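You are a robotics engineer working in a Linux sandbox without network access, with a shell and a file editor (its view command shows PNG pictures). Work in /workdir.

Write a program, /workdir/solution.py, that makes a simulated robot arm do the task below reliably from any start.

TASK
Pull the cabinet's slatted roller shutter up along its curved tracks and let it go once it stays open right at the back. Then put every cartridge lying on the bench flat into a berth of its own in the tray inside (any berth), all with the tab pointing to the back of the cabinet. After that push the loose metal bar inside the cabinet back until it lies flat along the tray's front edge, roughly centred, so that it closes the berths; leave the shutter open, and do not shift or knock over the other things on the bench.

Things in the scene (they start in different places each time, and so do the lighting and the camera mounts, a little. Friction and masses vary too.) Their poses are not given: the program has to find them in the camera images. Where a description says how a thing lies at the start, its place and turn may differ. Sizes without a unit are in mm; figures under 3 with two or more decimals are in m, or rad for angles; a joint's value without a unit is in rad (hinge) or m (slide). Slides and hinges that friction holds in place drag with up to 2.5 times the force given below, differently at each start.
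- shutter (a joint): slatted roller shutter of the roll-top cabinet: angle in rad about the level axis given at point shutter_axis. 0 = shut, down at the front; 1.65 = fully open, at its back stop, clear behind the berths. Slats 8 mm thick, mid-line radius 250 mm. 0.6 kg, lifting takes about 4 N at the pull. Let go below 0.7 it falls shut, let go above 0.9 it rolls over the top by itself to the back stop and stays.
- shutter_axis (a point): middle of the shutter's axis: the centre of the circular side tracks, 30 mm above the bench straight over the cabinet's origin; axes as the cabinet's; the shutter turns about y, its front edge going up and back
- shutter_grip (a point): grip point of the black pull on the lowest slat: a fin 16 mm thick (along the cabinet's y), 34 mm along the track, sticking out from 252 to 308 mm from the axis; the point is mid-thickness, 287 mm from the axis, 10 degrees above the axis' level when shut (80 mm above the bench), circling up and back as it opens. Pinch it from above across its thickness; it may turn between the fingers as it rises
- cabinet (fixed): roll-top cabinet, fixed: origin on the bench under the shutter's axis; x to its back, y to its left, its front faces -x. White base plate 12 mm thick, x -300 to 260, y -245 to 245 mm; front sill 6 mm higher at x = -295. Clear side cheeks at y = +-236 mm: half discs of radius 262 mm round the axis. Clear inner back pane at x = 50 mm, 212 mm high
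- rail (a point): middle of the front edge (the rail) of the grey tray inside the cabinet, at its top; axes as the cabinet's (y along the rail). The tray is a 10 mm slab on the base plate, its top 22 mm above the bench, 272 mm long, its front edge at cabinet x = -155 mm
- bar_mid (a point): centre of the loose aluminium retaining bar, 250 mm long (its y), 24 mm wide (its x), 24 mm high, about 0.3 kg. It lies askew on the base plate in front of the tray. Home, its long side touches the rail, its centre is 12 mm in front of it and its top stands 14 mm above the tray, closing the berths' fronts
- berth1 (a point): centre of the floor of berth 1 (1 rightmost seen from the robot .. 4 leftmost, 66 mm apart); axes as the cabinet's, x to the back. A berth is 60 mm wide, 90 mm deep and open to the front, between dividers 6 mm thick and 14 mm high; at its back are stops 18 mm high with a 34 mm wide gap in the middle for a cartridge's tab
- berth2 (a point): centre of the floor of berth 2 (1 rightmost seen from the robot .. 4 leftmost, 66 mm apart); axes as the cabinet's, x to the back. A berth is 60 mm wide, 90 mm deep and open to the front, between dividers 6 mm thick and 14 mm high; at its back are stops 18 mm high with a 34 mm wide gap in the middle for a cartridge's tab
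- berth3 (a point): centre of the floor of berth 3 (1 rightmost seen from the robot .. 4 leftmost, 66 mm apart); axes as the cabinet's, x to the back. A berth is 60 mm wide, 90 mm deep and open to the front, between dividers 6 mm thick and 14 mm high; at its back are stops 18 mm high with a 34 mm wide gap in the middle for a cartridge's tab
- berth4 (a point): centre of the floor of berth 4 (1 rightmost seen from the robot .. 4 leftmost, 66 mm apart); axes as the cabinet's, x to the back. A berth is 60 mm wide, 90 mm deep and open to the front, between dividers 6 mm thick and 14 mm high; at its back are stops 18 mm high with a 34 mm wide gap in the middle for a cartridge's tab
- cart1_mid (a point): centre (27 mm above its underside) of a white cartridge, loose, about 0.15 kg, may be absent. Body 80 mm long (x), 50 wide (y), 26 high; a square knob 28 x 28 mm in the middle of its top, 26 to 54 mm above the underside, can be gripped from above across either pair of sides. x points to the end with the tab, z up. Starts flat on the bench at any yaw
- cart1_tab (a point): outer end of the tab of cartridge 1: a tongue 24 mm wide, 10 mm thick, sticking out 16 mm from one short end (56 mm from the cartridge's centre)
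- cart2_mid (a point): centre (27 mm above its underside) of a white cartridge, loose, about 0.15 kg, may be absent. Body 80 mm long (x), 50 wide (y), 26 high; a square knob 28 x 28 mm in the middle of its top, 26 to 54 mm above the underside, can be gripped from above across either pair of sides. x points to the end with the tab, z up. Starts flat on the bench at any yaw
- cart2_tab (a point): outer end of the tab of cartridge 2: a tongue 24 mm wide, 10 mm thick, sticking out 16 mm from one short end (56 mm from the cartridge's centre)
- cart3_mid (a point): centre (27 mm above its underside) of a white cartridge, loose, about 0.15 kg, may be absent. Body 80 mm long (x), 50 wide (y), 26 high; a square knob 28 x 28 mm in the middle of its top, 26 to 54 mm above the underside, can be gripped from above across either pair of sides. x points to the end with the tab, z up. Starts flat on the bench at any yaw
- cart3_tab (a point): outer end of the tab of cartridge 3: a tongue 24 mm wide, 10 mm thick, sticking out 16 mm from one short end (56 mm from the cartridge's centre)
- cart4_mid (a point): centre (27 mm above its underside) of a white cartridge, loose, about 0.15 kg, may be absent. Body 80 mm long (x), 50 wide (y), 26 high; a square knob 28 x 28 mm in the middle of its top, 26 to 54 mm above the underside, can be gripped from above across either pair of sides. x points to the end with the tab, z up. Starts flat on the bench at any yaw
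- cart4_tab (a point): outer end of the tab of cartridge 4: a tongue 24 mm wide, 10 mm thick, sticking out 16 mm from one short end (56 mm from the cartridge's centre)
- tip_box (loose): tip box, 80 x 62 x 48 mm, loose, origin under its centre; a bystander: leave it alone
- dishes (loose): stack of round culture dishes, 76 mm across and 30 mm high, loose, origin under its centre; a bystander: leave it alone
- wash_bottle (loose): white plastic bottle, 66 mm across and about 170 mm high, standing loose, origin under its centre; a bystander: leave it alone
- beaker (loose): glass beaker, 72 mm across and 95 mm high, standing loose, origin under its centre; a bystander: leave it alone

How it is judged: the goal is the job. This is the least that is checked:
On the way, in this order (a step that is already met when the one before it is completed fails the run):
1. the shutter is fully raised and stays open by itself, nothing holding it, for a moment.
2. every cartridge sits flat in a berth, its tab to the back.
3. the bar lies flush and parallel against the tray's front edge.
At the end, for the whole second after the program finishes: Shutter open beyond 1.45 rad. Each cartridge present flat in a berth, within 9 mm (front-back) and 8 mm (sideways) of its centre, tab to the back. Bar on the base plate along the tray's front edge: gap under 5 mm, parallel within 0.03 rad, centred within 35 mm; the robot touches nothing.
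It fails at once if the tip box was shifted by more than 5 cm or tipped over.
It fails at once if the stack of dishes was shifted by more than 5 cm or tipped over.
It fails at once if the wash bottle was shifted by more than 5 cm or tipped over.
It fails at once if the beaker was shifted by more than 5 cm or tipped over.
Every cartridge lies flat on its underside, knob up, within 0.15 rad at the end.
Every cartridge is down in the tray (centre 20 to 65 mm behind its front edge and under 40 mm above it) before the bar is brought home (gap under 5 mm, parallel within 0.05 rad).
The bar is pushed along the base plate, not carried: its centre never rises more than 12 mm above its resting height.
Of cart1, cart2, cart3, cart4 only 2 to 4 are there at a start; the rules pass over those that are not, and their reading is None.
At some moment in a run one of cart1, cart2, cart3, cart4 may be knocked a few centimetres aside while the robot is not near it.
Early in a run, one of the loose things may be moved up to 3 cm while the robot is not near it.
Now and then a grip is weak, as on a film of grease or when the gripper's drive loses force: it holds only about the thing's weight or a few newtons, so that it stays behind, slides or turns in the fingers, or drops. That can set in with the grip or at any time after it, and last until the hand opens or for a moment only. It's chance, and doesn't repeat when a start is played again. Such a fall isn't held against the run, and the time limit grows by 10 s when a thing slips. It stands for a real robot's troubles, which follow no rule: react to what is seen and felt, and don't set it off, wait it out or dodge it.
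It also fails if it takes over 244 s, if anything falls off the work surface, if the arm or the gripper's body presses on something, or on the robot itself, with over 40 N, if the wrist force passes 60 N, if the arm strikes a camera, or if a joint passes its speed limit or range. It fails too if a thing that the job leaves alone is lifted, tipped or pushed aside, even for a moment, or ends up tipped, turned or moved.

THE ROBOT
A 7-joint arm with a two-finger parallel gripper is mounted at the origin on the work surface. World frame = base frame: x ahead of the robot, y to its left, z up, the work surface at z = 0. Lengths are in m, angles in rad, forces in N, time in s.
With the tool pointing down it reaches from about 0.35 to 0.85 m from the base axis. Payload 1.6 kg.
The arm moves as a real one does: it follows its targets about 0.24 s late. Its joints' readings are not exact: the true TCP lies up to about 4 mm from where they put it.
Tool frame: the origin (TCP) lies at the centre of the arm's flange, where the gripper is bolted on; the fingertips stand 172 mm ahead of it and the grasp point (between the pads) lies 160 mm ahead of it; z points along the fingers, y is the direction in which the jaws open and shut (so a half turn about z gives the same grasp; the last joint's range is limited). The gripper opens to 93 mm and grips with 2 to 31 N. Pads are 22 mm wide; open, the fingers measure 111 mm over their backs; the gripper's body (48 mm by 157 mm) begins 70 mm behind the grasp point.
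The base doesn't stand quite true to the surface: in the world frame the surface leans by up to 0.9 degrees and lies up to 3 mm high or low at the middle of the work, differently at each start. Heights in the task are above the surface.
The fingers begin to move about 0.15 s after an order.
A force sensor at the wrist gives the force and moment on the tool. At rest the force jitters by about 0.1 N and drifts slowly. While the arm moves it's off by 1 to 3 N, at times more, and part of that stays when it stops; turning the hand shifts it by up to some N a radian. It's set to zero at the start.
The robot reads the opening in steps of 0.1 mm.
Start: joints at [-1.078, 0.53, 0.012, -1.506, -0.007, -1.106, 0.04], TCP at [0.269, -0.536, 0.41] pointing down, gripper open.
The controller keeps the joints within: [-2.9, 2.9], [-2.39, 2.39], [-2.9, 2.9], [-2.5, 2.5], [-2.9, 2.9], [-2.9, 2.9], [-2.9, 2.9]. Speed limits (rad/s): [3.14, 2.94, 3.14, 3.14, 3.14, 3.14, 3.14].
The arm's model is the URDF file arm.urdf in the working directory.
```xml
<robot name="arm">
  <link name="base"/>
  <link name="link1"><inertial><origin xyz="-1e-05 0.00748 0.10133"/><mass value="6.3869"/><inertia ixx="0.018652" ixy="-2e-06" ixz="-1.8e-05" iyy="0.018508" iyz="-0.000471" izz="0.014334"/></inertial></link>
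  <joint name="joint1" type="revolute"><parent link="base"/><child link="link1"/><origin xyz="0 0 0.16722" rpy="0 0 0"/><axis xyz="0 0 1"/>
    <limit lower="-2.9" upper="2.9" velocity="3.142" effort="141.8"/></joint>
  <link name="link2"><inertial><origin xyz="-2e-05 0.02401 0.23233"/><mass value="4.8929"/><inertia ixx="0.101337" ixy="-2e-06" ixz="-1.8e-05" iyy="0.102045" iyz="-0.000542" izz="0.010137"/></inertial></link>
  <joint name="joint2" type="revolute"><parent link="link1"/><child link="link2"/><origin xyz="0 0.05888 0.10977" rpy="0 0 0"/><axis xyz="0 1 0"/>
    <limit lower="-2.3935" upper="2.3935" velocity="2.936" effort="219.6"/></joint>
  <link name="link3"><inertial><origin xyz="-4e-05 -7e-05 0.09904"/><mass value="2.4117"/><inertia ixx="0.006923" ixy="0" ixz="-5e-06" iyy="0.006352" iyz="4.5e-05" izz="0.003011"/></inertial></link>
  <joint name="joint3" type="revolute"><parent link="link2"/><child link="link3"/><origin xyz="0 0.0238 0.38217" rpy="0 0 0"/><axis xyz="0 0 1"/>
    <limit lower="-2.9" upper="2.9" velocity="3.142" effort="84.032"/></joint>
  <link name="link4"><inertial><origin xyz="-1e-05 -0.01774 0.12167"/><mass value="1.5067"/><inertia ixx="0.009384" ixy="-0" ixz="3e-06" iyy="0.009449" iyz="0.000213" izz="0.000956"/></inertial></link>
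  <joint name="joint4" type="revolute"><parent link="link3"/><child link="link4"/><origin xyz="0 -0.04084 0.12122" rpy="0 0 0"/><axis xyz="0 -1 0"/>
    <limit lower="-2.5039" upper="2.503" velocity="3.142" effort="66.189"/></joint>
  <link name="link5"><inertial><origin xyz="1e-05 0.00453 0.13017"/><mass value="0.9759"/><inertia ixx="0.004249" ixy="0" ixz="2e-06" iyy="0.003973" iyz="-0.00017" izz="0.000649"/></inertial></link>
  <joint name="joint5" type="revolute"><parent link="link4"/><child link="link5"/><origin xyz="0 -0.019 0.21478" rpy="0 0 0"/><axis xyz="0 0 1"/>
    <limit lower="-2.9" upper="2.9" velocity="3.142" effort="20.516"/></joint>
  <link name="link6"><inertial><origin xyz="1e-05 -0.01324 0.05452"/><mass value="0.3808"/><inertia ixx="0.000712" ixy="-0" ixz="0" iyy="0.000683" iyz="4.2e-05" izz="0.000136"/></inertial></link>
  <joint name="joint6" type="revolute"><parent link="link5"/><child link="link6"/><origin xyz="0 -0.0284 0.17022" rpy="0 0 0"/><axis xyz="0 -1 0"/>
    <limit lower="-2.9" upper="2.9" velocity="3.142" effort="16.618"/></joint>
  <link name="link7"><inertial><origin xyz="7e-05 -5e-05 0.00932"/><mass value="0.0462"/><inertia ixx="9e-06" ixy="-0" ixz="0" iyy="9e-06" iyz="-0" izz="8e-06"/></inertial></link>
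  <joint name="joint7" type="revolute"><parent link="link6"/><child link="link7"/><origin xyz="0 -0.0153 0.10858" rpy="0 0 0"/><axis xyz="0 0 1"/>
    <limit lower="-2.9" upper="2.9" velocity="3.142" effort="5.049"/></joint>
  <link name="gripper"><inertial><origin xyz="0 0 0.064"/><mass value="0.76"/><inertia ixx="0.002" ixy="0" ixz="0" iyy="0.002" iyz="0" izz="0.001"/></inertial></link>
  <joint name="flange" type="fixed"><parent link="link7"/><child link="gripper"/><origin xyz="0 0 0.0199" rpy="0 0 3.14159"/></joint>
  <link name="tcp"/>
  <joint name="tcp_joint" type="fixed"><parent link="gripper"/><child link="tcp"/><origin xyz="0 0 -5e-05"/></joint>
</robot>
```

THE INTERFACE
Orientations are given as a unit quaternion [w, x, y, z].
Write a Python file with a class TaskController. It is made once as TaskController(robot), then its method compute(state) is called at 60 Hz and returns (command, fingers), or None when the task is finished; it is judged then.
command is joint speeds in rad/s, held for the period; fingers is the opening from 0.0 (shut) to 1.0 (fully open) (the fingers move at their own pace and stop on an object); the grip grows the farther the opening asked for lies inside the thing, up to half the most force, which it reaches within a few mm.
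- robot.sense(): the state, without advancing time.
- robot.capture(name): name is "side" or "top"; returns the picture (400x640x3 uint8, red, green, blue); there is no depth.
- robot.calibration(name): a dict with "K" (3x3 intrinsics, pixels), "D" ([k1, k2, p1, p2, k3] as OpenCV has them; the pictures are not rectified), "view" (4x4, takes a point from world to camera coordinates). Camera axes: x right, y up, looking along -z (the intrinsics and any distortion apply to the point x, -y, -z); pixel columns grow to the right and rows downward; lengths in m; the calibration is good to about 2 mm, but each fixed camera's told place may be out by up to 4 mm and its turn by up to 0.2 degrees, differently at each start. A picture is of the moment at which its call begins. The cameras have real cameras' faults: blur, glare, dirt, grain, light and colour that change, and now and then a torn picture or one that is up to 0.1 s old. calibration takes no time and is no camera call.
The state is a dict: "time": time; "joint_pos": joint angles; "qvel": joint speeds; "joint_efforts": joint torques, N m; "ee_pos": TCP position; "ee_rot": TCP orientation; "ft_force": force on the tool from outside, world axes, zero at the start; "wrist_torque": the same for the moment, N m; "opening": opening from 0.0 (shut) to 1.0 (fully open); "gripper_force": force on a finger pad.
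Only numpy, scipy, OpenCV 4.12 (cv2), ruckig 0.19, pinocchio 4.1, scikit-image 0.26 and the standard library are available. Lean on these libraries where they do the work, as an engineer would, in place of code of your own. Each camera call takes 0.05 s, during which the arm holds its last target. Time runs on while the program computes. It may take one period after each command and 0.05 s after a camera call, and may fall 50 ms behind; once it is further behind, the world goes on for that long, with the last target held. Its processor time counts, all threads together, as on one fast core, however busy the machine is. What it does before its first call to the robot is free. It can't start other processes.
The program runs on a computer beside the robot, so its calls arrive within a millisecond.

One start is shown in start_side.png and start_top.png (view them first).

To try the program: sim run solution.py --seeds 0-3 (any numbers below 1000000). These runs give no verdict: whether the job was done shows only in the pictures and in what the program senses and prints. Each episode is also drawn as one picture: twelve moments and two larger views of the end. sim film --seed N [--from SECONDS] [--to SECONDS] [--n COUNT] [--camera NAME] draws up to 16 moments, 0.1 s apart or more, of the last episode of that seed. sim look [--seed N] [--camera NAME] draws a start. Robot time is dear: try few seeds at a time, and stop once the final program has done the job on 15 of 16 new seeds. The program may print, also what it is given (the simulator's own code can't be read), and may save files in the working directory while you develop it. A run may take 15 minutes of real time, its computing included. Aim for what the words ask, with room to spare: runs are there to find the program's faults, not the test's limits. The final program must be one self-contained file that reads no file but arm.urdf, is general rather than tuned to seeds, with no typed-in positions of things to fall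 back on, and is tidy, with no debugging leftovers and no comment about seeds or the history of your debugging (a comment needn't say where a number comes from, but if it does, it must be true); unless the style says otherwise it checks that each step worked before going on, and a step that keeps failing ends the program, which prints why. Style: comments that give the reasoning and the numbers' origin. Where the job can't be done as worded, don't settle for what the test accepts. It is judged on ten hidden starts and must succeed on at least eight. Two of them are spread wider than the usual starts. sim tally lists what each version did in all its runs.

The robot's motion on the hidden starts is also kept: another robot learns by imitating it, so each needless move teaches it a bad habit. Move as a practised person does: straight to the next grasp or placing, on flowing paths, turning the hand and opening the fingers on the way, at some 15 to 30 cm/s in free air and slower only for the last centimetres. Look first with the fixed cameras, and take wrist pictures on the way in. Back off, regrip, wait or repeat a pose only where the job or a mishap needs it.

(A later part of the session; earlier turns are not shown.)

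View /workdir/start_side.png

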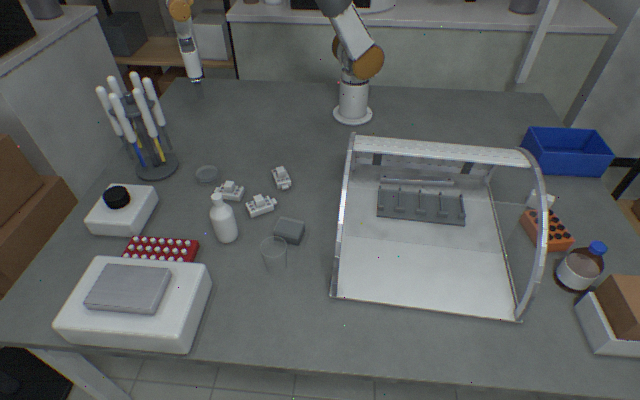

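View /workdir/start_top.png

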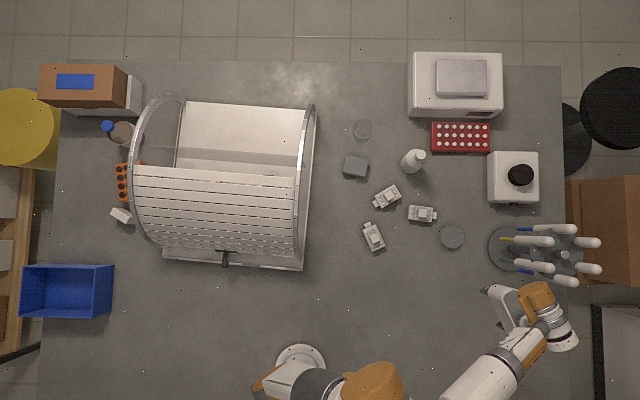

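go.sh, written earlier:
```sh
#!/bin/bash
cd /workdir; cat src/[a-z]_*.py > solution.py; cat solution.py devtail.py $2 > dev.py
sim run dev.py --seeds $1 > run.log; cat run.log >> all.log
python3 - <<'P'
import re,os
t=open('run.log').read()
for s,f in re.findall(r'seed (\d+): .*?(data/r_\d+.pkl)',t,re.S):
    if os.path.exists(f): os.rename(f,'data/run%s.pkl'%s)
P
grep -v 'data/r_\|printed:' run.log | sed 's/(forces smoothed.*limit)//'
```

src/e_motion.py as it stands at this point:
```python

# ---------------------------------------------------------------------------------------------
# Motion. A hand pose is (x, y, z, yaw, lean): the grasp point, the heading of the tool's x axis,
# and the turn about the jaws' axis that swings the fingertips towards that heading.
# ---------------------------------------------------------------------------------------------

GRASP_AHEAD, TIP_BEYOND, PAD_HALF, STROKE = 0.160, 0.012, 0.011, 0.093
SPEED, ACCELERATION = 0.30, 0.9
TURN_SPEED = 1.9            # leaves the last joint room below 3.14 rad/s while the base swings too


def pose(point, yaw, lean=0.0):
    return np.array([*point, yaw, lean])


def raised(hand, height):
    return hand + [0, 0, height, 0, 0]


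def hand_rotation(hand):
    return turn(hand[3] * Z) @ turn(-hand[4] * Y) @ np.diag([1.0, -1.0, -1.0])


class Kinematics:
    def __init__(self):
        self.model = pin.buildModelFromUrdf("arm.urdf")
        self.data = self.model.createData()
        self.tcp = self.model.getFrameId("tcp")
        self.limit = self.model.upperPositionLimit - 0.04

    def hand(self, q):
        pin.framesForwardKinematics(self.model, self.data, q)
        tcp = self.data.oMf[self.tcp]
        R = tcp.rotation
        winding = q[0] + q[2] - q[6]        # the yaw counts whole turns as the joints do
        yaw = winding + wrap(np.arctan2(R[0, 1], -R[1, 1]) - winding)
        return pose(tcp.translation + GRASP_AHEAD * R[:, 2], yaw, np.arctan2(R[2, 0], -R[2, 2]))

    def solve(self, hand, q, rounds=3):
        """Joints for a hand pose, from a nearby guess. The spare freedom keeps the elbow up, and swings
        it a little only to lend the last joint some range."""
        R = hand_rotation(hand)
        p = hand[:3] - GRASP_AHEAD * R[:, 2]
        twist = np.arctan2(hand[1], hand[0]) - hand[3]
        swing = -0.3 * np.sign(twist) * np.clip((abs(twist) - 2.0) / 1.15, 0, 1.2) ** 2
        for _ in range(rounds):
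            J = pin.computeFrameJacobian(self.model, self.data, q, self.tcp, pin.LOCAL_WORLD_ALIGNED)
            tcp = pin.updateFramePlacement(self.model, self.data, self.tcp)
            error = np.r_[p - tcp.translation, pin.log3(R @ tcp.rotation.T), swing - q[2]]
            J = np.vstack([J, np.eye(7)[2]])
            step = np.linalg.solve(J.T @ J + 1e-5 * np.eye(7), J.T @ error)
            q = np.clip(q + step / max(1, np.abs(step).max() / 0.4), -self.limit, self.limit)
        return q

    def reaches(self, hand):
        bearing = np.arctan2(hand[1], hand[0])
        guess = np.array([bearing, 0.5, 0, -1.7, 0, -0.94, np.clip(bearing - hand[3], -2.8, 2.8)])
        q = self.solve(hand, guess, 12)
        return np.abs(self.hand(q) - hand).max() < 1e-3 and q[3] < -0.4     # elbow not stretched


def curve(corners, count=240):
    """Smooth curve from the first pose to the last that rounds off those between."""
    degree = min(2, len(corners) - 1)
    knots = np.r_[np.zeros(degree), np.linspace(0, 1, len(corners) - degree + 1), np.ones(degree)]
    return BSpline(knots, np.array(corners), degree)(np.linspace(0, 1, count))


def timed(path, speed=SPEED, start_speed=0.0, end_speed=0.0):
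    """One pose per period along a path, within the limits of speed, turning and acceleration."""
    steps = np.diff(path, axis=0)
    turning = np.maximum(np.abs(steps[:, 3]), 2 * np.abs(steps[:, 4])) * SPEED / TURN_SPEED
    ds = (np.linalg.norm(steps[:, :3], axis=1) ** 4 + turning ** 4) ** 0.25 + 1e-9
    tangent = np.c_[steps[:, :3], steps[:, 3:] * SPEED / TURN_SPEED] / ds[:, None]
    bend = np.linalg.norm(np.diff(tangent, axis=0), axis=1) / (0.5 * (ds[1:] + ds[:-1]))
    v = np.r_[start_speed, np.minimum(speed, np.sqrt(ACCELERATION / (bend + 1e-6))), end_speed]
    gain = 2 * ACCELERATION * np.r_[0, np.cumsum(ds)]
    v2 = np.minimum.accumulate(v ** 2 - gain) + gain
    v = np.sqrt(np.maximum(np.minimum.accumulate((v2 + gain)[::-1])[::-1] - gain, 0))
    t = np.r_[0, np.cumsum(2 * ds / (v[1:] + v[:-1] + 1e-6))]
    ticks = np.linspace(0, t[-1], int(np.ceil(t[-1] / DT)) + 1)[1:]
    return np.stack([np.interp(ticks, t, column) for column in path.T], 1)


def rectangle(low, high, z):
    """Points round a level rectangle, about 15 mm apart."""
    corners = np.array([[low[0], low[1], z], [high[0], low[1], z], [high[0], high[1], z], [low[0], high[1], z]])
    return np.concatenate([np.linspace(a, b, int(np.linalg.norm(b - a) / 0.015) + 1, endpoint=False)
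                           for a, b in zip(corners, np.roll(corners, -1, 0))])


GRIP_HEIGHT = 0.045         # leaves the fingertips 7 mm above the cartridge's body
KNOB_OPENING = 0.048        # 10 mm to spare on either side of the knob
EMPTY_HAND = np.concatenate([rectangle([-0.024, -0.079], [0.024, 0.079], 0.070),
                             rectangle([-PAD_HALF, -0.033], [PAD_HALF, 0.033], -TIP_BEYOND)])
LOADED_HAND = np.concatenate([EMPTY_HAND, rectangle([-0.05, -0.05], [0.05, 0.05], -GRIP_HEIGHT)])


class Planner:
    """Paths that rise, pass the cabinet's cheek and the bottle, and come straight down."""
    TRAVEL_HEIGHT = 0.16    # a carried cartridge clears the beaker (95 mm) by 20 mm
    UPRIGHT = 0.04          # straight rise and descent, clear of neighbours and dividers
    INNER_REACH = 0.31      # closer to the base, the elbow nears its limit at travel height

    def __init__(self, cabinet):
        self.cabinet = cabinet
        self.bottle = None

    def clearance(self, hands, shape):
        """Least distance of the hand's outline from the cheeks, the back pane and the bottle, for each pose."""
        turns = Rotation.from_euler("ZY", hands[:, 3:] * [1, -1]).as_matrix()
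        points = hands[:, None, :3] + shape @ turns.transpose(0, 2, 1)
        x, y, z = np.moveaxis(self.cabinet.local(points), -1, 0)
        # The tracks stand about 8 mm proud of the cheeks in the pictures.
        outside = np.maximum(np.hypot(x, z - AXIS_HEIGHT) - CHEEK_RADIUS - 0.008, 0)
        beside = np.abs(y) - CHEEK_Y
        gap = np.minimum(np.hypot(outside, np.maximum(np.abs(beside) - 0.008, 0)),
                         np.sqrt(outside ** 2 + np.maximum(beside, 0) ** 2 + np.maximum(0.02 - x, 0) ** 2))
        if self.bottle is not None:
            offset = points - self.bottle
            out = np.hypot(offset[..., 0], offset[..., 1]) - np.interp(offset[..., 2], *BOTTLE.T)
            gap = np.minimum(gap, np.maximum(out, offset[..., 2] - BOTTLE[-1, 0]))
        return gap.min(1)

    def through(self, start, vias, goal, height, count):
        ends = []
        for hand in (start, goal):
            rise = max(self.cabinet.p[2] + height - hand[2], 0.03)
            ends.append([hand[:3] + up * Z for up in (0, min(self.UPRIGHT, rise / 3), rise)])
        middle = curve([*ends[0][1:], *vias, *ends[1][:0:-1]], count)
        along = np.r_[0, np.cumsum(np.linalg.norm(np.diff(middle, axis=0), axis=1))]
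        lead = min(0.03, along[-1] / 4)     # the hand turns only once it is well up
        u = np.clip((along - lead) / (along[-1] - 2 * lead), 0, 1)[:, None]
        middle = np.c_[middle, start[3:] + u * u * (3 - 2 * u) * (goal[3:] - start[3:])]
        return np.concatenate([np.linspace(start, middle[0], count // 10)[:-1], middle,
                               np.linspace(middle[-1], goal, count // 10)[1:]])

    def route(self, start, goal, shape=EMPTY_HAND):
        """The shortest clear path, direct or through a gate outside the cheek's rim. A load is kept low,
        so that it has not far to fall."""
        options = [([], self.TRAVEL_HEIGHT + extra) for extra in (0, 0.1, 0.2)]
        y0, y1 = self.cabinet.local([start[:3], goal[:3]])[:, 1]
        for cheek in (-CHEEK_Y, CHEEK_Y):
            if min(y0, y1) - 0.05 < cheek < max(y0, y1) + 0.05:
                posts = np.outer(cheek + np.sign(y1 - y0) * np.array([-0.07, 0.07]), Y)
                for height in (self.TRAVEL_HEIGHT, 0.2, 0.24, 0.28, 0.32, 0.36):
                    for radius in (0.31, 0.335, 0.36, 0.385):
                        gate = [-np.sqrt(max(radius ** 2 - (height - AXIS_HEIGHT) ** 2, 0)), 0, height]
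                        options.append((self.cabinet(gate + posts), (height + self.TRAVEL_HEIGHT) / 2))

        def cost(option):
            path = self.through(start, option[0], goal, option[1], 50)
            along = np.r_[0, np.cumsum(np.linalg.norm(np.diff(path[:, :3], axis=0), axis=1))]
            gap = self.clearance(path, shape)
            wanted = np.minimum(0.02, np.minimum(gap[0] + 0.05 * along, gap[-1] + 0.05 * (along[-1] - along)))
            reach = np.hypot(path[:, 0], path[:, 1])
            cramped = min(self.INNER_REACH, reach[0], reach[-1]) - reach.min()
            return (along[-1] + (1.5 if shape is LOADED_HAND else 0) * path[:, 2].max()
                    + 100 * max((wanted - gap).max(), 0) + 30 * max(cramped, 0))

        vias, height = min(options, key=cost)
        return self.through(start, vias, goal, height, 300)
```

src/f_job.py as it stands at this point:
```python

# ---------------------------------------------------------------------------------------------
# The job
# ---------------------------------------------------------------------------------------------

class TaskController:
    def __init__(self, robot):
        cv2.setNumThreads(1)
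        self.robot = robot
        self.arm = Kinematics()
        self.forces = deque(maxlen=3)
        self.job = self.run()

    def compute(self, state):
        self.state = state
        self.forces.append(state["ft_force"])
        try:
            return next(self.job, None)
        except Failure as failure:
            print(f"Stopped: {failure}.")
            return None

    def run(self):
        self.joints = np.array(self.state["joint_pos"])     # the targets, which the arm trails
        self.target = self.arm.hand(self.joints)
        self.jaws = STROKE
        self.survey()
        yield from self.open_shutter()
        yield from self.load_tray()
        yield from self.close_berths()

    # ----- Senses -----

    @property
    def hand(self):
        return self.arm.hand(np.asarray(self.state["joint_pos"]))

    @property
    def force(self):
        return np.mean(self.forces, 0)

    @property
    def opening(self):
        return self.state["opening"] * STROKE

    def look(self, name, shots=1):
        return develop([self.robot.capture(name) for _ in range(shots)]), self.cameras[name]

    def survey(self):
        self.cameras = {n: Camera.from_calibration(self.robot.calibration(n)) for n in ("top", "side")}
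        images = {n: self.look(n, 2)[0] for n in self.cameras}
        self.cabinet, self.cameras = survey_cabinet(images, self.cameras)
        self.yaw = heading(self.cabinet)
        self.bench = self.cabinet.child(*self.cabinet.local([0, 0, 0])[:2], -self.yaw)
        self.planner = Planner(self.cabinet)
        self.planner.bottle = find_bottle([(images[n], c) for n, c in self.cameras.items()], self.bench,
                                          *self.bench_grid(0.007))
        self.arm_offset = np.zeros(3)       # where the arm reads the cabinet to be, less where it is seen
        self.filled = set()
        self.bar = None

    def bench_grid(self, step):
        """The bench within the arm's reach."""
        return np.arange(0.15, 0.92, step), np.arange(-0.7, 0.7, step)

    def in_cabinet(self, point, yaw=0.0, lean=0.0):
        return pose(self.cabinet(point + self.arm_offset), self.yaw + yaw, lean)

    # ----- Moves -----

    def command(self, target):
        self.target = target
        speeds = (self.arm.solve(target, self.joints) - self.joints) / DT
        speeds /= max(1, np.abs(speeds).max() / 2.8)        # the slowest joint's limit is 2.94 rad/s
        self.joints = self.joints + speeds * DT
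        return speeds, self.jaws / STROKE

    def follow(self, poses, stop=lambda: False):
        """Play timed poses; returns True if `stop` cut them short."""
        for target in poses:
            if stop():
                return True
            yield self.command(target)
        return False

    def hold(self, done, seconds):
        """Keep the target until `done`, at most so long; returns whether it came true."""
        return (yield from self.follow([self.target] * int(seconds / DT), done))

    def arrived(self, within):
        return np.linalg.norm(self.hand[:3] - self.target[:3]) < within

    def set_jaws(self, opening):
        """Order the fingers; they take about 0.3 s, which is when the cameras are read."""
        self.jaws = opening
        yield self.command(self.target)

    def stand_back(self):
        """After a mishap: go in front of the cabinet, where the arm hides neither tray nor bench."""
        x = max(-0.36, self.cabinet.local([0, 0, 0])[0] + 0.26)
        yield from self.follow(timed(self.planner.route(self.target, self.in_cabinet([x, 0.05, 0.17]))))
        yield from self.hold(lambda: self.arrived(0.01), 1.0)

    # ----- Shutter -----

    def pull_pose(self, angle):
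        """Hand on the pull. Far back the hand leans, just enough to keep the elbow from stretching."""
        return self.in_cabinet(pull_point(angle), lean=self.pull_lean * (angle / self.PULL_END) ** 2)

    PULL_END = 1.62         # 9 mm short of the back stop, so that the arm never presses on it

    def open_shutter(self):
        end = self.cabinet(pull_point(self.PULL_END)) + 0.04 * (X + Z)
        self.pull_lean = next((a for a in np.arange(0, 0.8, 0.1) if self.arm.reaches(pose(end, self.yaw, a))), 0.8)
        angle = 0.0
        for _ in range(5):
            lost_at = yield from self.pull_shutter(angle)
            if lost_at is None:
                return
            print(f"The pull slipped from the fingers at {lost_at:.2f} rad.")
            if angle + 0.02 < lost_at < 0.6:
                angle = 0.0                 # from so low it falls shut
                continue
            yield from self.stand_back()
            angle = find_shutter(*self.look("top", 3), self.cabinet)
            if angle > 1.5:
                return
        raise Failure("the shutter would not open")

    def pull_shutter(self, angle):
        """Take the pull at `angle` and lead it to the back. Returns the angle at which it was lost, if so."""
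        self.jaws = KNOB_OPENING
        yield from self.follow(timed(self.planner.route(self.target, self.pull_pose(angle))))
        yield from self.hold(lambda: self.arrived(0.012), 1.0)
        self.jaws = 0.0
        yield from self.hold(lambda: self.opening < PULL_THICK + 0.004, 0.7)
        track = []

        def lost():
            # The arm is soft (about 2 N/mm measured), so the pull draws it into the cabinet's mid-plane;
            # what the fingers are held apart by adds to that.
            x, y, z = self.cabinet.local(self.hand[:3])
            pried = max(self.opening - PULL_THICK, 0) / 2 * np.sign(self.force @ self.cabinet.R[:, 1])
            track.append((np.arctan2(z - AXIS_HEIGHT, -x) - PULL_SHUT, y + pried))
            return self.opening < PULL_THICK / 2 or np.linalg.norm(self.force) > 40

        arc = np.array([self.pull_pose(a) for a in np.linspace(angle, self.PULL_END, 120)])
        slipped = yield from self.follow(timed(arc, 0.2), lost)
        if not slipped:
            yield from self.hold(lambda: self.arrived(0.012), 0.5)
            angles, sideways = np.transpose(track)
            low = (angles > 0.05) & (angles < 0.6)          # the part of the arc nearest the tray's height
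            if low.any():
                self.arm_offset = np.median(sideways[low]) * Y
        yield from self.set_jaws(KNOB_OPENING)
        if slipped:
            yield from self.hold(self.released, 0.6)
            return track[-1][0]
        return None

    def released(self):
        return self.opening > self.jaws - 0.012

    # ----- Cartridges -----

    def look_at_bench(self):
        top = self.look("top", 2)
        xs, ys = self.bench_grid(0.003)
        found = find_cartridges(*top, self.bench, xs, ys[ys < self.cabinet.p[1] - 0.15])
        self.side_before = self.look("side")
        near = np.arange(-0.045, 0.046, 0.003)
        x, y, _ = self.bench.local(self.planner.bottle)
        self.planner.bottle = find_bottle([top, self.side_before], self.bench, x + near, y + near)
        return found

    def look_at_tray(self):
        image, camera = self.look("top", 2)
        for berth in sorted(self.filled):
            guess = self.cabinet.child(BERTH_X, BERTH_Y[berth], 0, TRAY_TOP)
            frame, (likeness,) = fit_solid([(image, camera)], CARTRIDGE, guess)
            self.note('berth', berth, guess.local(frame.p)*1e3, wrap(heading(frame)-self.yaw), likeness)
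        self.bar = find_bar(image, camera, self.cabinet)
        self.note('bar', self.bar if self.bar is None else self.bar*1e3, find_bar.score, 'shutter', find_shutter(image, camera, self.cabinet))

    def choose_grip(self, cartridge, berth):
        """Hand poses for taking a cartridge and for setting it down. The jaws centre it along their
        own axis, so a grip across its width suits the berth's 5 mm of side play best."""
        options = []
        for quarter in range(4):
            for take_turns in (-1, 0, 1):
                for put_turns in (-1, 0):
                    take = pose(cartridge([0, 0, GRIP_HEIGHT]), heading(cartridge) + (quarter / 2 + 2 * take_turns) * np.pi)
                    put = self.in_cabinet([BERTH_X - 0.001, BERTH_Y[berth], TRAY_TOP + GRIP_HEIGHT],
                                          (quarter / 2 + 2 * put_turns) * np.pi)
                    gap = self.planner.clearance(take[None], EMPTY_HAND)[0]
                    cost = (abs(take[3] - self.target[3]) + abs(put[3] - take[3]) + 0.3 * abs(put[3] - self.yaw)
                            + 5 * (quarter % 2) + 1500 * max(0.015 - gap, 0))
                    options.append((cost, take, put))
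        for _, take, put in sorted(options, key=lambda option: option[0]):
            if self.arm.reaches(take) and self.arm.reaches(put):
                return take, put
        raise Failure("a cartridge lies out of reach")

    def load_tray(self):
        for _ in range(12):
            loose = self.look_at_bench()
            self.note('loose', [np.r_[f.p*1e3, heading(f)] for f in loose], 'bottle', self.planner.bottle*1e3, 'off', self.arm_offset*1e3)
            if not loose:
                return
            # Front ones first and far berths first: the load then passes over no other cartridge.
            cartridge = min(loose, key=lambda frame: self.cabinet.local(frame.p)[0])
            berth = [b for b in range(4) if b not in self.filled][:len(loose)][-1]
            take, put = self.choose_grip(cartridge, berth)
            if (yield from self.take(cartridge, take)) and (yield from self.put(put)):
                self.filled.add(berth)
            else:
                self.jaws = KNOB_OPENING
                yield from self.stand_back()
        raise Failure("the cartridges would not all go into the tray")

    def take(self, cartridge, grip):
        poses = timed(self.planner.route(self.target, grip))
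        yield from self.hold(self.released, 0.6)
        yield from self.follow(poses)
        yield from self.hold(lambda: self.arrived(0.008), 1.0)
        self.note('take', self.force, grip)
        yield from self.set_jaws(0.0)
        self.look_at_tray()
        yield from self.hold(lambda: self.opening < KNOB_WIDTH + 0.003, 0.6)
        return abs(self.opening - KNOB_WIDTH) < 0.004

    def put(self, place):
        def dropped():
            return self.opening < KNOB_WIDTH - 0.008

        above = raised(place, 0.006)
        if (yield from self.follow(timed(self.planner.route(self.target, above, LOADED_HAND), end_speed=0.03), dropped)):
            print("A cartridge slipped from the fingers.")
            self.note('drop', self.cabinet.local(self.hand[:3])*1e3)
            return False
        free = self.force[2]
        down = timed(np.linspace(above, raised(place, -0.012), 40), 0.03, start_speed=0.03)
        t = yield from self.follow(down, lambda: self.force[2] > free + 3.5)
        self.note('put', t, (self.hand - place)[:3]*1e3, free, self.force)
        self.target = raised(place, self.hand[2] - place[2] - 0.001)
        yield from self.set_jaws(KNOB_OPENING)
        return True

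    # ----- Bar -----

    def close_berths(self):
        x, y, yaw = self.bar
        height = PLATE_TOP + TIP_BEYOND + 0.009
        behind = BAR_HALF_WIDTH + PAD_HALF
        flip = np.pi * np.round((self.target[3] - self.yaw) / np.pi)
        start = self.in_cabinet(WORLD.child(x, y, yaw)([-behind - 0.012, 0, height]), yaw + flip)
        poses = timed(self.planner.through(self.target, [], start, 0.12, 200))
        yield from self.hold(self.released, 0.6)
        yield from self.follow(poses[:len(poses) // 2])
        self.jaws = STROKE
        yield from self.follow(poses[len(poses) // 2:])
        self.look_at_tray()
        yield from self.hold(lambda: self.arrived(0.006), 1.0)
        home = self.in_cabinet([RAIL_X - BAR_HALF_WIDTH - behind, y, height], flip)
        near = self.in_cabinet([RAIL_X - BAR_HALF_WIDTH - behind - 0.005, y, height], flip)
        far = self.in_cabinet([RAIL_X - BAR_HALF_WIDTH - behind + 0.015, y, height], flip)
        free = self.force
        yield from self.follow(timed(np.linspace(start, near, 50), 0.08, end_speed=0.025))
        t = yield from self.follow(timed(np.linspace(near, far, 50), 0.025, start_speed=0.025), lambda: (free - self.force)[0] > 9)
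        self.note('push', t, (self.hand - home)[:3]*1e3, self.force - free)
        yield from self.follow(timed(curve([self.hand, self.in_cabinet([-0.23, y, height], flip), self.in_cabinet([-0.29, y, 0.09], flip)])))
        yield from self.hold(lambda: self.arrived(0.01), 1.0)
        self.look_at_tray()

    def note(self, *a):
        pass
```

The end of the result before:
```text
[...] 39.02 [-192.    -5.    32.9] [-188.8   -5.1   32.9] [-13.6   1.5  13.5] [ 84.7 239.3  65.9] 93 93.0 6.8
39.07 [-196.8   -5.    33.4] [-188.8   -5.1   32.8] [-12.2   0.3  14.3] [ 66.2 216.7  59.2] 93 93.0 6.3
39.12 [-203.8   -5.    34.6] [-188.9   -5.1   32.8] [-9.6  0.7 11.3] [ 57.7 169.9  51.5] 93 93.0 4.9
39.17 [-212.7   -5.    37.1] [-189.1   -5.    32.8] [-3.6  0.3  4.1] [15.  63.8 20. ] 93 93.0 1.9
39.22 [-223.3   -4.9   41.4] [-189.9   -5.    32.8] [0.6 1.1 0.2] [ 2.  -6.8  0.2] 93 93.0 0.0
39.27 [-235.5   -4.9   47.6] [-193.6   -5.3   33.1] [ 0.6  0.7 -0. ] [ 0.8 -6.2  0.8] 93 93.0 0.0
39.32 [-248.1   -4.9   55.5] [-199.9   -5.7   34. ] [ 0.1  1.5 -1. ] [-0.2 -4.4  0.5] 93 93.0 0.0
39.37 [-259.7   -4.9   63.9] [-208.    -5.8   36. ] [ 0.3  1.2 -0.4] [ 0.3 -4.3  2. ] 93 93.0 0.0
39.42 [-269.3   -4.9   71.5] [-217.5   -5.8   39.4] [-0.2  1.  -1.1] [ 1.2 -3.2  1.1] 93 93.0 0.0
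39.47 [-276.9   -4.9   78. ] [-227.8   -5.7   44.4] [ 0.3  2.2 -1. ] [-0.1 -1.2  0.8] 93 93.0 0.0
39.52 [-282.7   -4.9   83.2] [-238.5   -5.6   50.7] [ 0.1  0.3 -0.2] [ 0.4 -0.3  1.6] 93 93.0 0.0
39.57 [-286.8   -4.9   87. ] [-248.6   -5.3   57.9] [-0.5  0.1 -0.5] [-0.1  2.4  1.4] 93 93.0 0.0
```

```bash
cd /workdir; python3 - <<'E'
def sub(s,a,b):
    assert s.count(a)==1,a
    return s.replace(a,b)
s=open('src/e_motion.py').read()
a=s.index("    def reaches");b=s.index("def curve")
s=s[:a]+'''    def posture(self, hand):
        bearing = np.arctan2(hand[1], hand[0])
        return self.solve(hand, np.array([bearing, 0.5, 0, -1.7, 0, -0.94, np.clip(bearing - hand[3], -2.8, 2.8)]), 12)

    def reaches(self, hand):
        q = self.posture(hand)
        return np.abs(self.hand(q) - hand).max() < 1e-3 and q[3] < -0.4     # elbow not stretched

    def spheres(self, hand):
        """Centres and radii of spheres that cover the arm; its thickness is measured in the pictures."""
        pin.forwardKinematics(self.model, self.data, self.posture(hand))
        shoulder, upper, elbow, fore, wrist = (self.data.oMi[j].translation for j in range(2, 7))
        motor = 0.06 * self.data.oMi[6].rotation[:, 1]
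        _, jaw, ahead = hand_rotation(hand).T
        body = hand[:3] - 0.115 * ahead
        limbs = [(shoulder, upper, 0.08), (upper, elbow, 0.08), (elbow, fore, 0.06), (fore, wrist, 0.05),
                 (wrist - motor, wrist + motor, 0.04), (wrist, body, 0.03),
                 (body - 0.06 * jaw, body + 0.06 * jaw, 0.035), (body, hand[:3], 0.03)]
        return (np.concatenate([np.linspace(a, b, 6) for a, b, _ in limbs]),
                np.repeat([radius for _, _, radius in limbs], 6))

    def hides(self, hand, eye, points, margin):
        """Whether the arm comes within `margin` of a line of sight to any of the points."""
        centres, radii = self.spheres(hand)
        rays = (points - eye) / np.linalg.norm(points - eye, axis=1, keepdims=True)
        return (np.linalg.norm(np.cross(rays[:, None], centres - eye), axis=2) < radii + margin).any()


'''+s[b:]
s=sub(s,'''def timed(path, speed=SPEED, start_speed=0.0, end_speed=0.0):
    """One pose per period along a path, within the limits of speed, turning and acceleration."""''','''def timed(path, speed=SPEED, creep=None):
    """One pose per period along a path, within the limits of speed, turning and acceleration. With
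    `creep`, the hand eases down to touching speed and keeps that over so much of the path's end."""''')
s=sub(s,'''    v = np.r_[start_speed, np.minimum(speed, np.sqrt(ACCELERATION / (bend + 1e-6))), end_speed]
    gain = 2 * ACCELERATION * np.r_[0, np.cumsum(ds)]
''','''    along = np.r_[0, np.cumsum(ds)]
    v = np.r_[0, np.minimum(speed, np.sqrt(ACCELERATION / (bend + 1e-6))), 0]
    if creep is not None:
        v = np.minimum(v, TOUCH_SPEED + 7 * np.maximum(along[-1] - along - creep, 0))
    gain = 2 * ACCELERATION * along
''')
s=sub(s,"TURN_SPEED = 1.9 ","TOUCH_SPEED = 0.018         # a touch was measured to peak at 0.75 N for each mm/s\nTURN_SPEED = 1.9 ")
s=sub(s,'''            rise = max(self.cabinet.p[2] + height - hand[2], 0.03)
            ends.append([hand[:3] + up * Z for up in (0, min(self.UPRIGHT, rise / 3), rise)])''','''            _, y, z = self.cabinet.local(hand[:3])
            rise = max(height - z - (0.025 if abs(y) < CHEEK_Y else 0), 0.04)   # nothing inside is so tall
            ends.append([hand[:3] + up * Z for up in (0, min(self.UPRIGHT, rise / 2), rise)])''')
s=sub(s,"UPRIGHT = 0.04 ","UPRIGHT = 0.035")
open('src/e_motion.py','w').write(s)

s=open('src/f_job.py').read()
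a=s.index("    def stand_back");b=s.index("    # ----- Shutter")
s=s[:a]+'''    def uncover(self, points, margin):
        """If the arm hides these points from the top camera, make the shortest move that shows them."""
        points, eye = np.atleast_2d(points), self.cameras["top"].frame.p
        if not self.arm.hides(self.target, eye, points, margin):
            return
        x, y, z, yaw, _ = self.target
        twist = np.clip(np.arctan2(y, x) - yaw, -2.6, 2.6)
        places = [pose([r * np.cos(b), r * np.sin(b), max(z, Planner.TRAVEL_HEIGHT)], b - twist)
                  for r in np.arange(0.33, 0.62, 0.04) for b in np.arange(-1.1, 1.3, 0.1)]
        for place in sorted(places, key=lambda p: np.linalg.norm(p[:3] - self.target[:3])):
            if self.planner.clearance(place[None], EMPTY_HAND)[0] > 0.03 and not self.arm.hides(place, eye, points, margin):
                yield from self.follow(timed(self.planner.route(self.target, place, descend=False)))
                yield from self.hold(lambda: self.arrived(0.015), 1.0)
                return

'''+s[b:]
s=sub(s,"""            yield from self.stand_back()
            angle =""","""            yield from self.uncover(self.cabinet([pull_point(a) for a in np.linspace(0, 1.65, 12)]), 0.04)
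            angle =""")
s=sub(s,"self.pull_pose(angle))))\n        yield from self.hold(lambda: self.arrived(0.012), 1.0)","self.pull_pose(angle)), creep=-0.004))\n        yield from self.hold(lambda: self.arrived(0.012), 1.0)")
s=sub(s,"""            if (yield from self.take(cartridge, take)) and (yield from self.put(put)):""","""            if (yield from self.take(cartridge, take)) and (yield from self.put(raised(put, self.hand[2] - take[2]))):""")
s=sub(s,"""                yield from self.stand_back()
        raise Failure("the cartr""","""                yield from self.uncover(self.hand[:3] * [1, 1, 0], 0.09)
        raise Failure("the cartr""")
a=s.index("    def take(");b=s.index("    # ----- Bar")
s=s[:a]+'''    def take(self, cartridge, grip):
        poses = timed(self.planner.route(self.target, grip), creep=-0.004)
        yield from self.hold(self.released, 0.6)
        # A last glance from the side, just before the descent: it may have been knocked meanwhile.
        glance = np.argmax(np.linalg.norm(poses[:, :3] - grip[:3], axis=1) < 0.07)
        yield from self.follow(poses[:glance])
        before, now = (Patch(*view, CARTRIDGE, cartridge).likeness(cartridge) for view in (self.side_before, self.look("side")))
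        self.note('glance', before, now)
        free = self.force[2]
        yield from self.follow(poses[glance + 1:])
        yield from self.hold(lambda: self.arrived(0.008), 1.0)
        self.note('take', self.force, grip)
        yield from self.set_jaws(0.0)
        self.look_at_tray()
        yield from self.hold(lambda: self.opening < KNOB_WIDTH + 0.003, 0.6)
        return abs(self.opening - KNOB_WIDTH) < 0.004

    def put(self, place):
        free = []

        def dropped():
            return self.opening < KNOB_WIDTH - 0.008

        def landed():
            if np.linalg.norm(self.hand[:3] - place[:3]) > 0.03:
                free.append(self.force[2])
                return False
            return self.force[2] > np.mean(free[-15:]) + 3.5

        path = self.planner.route(self.hand, raised(place, -0.012), LOADED_HAND)
        t = yield from self.follow(timed(path, creep=0.015), lambda: dropped() or landed())
        if dropped():
            print("A cartridge slipped from the fingers.")
            self.note('drop', self.cabinet.local(self.hand[:3])*1e3)
            return False
        self.note('put', t, (self.hand - place)[:3]*1e3, self.force)
        self.target = raised(place, self.hand[2] - place[2])
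        yield from self.set_jaws(KNOB_OPENING)
        return True

'''+s[b:]
a=s.index("        near = self.in_cabinet([RAIL");b=s.index("        self.note('push'")
s=s[:a]+'''        far = self.in_cabinet([RAIL_X - BAR_HALF_WIDTH - behind + 0.015, y, height], flip)
        free = self.force
        t = yield from self.follow(timed(np.linspace(start, far, 100), 0.1, creep=0.017), lambda: (free - self.force)[0] > 6)
'''+s[b:]
open('src/f_job.py','w').write(s)

s=open('src/e_motion.py').read()
s=sub(s,"def through(self, start, vias, goal, height, count):","def through(self, start, vias, goal, height, count=300, descend=True):")
s=sub(s,"        middle = curve([*ends[0][1:], *vias, *ends[1][:0:-1]], count)","        middle = curve([*ends[0][1:], *vias, *(ends[1][:0:-1] if descend else [goal[:3]])], count)")
s=sub(s,"np.linspace(middle[-1], goal, count // 10)[1:]])","np.linspace(middle[-1], goal, count // 10 * descend)[1:]])")
s=sub(s,"shape=EMPTY_HAND):","shape=EMPTY_HAND, descend=True):")
s=sub(s,"option[1], 50)","option[1], 50, descend)")
s=sub(s,"goal, height, 300)","goal, height, descend=descend)")
open('src/e_motion.py','w').write(s)
E
./go.sh 2-9 | grep -v ' take \| berth \|loose'
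```

```text
seed 2: stopped at 8.01 s: the force at the wrist passed 60 N (8.01 s, 0.11 s of it while the program computed)
  peaks : {'wrist_N': 62.17, 'joint_speed': 0.29}
seed 3: ran (42.05 s, 0.23 s of it while the program computed)
  peaks : {'wrist_N': 21.23, 'joint_speed': 0.45}
    10.0 glance 0.30 0.31
    10.6 bar [-216.   -3.  -64.] 1.11 shutter 1.65
    14.6 put True [ 0.15 -0.73  6.28] [-2.12 -0.33  4.06]
    17.3 glance 0.46 0.43
    17.9 bar [-216.   -3.  -64.] 1.14 shutter 1.65
    21.7 put True [ 0.11 -0.7   5.54] [-1.35 -0.57  2.18]
    24.9 glance 0.41 0.38
    25.6 bar [-216.   -3.  -64.] 1.12 shutter 1.65
    29.3 put True [ 0.36 -0.09  3.71] [-2.71  0.47  8.37]
    31.9 glance 0.45 0.42
    32.6 bar [-216.   -2.  -72.] 1.06 shutter 1.65
    36.7 put True [ 0.92 -0.11  2.57] [-1.63 -0.33  2.25]
    38.3 bar [-195.   33.  360.] 1.10 shutter 1.65
    39.7 push True [-0.46  0.33 -0.08] [-6.26 -0.4   6.19]
    40.5 bar [-168.   -3.    0.] 1.30 shutter 1.65
seed 4: stopped at 27.93 s: the arm or the gripper's body pressed on something with over 40 N (gripper body/arm wrist3 on cheek_r) (27.93 s, 0.1 s of it while the program computed)
  peaks : {'wrist_N': 41.21, 'joint_speed': 0.33}
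    10.4 glance 0.64 0.64
    11.0 bar [-210.   -5.  -64.] 1.27 shutter 1.65
    15.6 put True [1.07 0.   4.18] [0.95 0.47 2.63]
    18.7 glance 0.60 0.65
    19.4 bar [-210.   -5.  -64.] 1.29 shutter 1.65
    23.4 put True [ 1.1  -0.    2.29] [0.88 0.4  5.31]
    26.2 glance 0.67 0.68
    26.9 bar [-211.   -5.  -64.] 1.19 shutter 1.65
seed 5: stopped at 8.00 s: the force at the wrist passed 60 N (8.0 s, 0.08 s of it while the program computed)
  peaks : {'wrist_N': 63.35, 'joint_speed': 0.29}
seed 6: stopped at 30.43 s: the arm or the gripper's body pressed on something with over 40 N (gripper body/arm wrist3 on cheek_r) (30.43 s, 0.1 s of it while the program computed)
  peaks : {'wrist_N': 41.65, 'joint_speed': 0.6}
    9.8 glance 0.71 0.69
    10.5 bar [-208.    5.  -32.] 1.28 shutter 1.65
    14.5 put True [0.58 0.19 1.99] [-1.61  0.53  2.87]
    17.3 glance 0.68 0.71
    17.9 bar [-208.    6.  -32.] 1.27 shutter 1.65
    21.8 put True [0.77 0.28 1.25] [-1.73  0.69  3.78]
    24.6 glance 0.53 0.54
    25.2 bar [-208.    5.  -32.] 1.27 shutter 1.65
    28.9 put True [1.18 0.35 1.03] [-0.03  0.9   3.15]
seed 7: stopped at 8.12 s: the force at the wrist passed 60 N (8.12 s, 0.11 s of it while the program computed)
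  peaks : {'wrist_N': 64.04, 'joint_speed': 0.3}
seed 8: ran (35.98 s, 0.23 s of it while the program computed)
  peaks : {'wrist_N': 34.92, 'joint_speed': 0.43}
    10.1 glance 0.54 0.54
    10.7 bar [-209.   -4.  -24.] 1.28 shutter 1.65
    14.5 put True [0.8  0.18 1.9 ] [-0.   -0.98  7.44]
    17.5 glance 0.43 0.43
    18.1 bar [-209.   -4.  -24.] 1.29 shutter 1.65
    22.3 put True [1.4  0.43 0.8 ] [0.67 2.02 5.6 ]
    25.7 glance 0.66 0.66
    26.3 bar [-209.   -4.  -24.] 1.28 shutter 1.65
    30.8 put True [ 1.14  0.29 -0.12] [0.28 2.16 5.79]
    32.3 bar [-209.   -4.  -24.] 1.20 shutter 1.65
    33.6 push True [-0.5   0.04 -0.06] [-6.29 -1.24  6.61]
    34.5 bar [-167.   -4.    0.] 1.33 shutter 1.65
seed 9: stopped at 39.73 s: the force at the wrist passed 60 N (39.73 s, 0.15 s of it while the program computed)
  peaks : {'wrist_N': 72.13, 'joint_speed': 0.67}
    9.8 glance 0.52 0.48
    10.4 bar [-175.   17. -216.] 0.90 shutter 1.65
    14.2 put True [1.13 0.17 0.62] [ 0.14 -0.43  2.3 ]
    17.3 glance 0.49 0.43
    18.0 bar [-176.   16. -216.] 1.02 shutter 1.65
    22.1 put True [ 1.23  0.55 -0.42] [-0.01  1.44  5.47]
    25.6 glance 0.45 0.45
    26.3 bar [-176.   17. -216.] 1.02 shutter 1.65
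    30.8 put True [ 1.38  0.59 -1.41] [0.25 1.57 5.79]
    33.5 glance 0.41 0.49
    34.1 bar [-176.   17. -216.] 0.99 shutter 1.65
    38.1 put True [ 1.07  0.09 -0.65] [ 0.72 -0.22  2.85]
seed 2 drawn, picture: /workdir/pics/film_37_2.png
seed 3 drawn, picture: /workdir/pics/film_37_3.png
seed 4 drawn, picture: /workdir/pics/film_37_4.png
seed 5 drawn, picture: /workdir/pics/film_37_5.png
seed 6 drawn, picture: /workdir/pics/film_37_6.png
seed 7 drawn, picture: /workdir/pics/film_37_7.png
seed 8 drawn, picture: /workdir/pics/film_37_8.png
seed 9 drawn, picture: /workdir/pics/film_37_9.png
8 run
```

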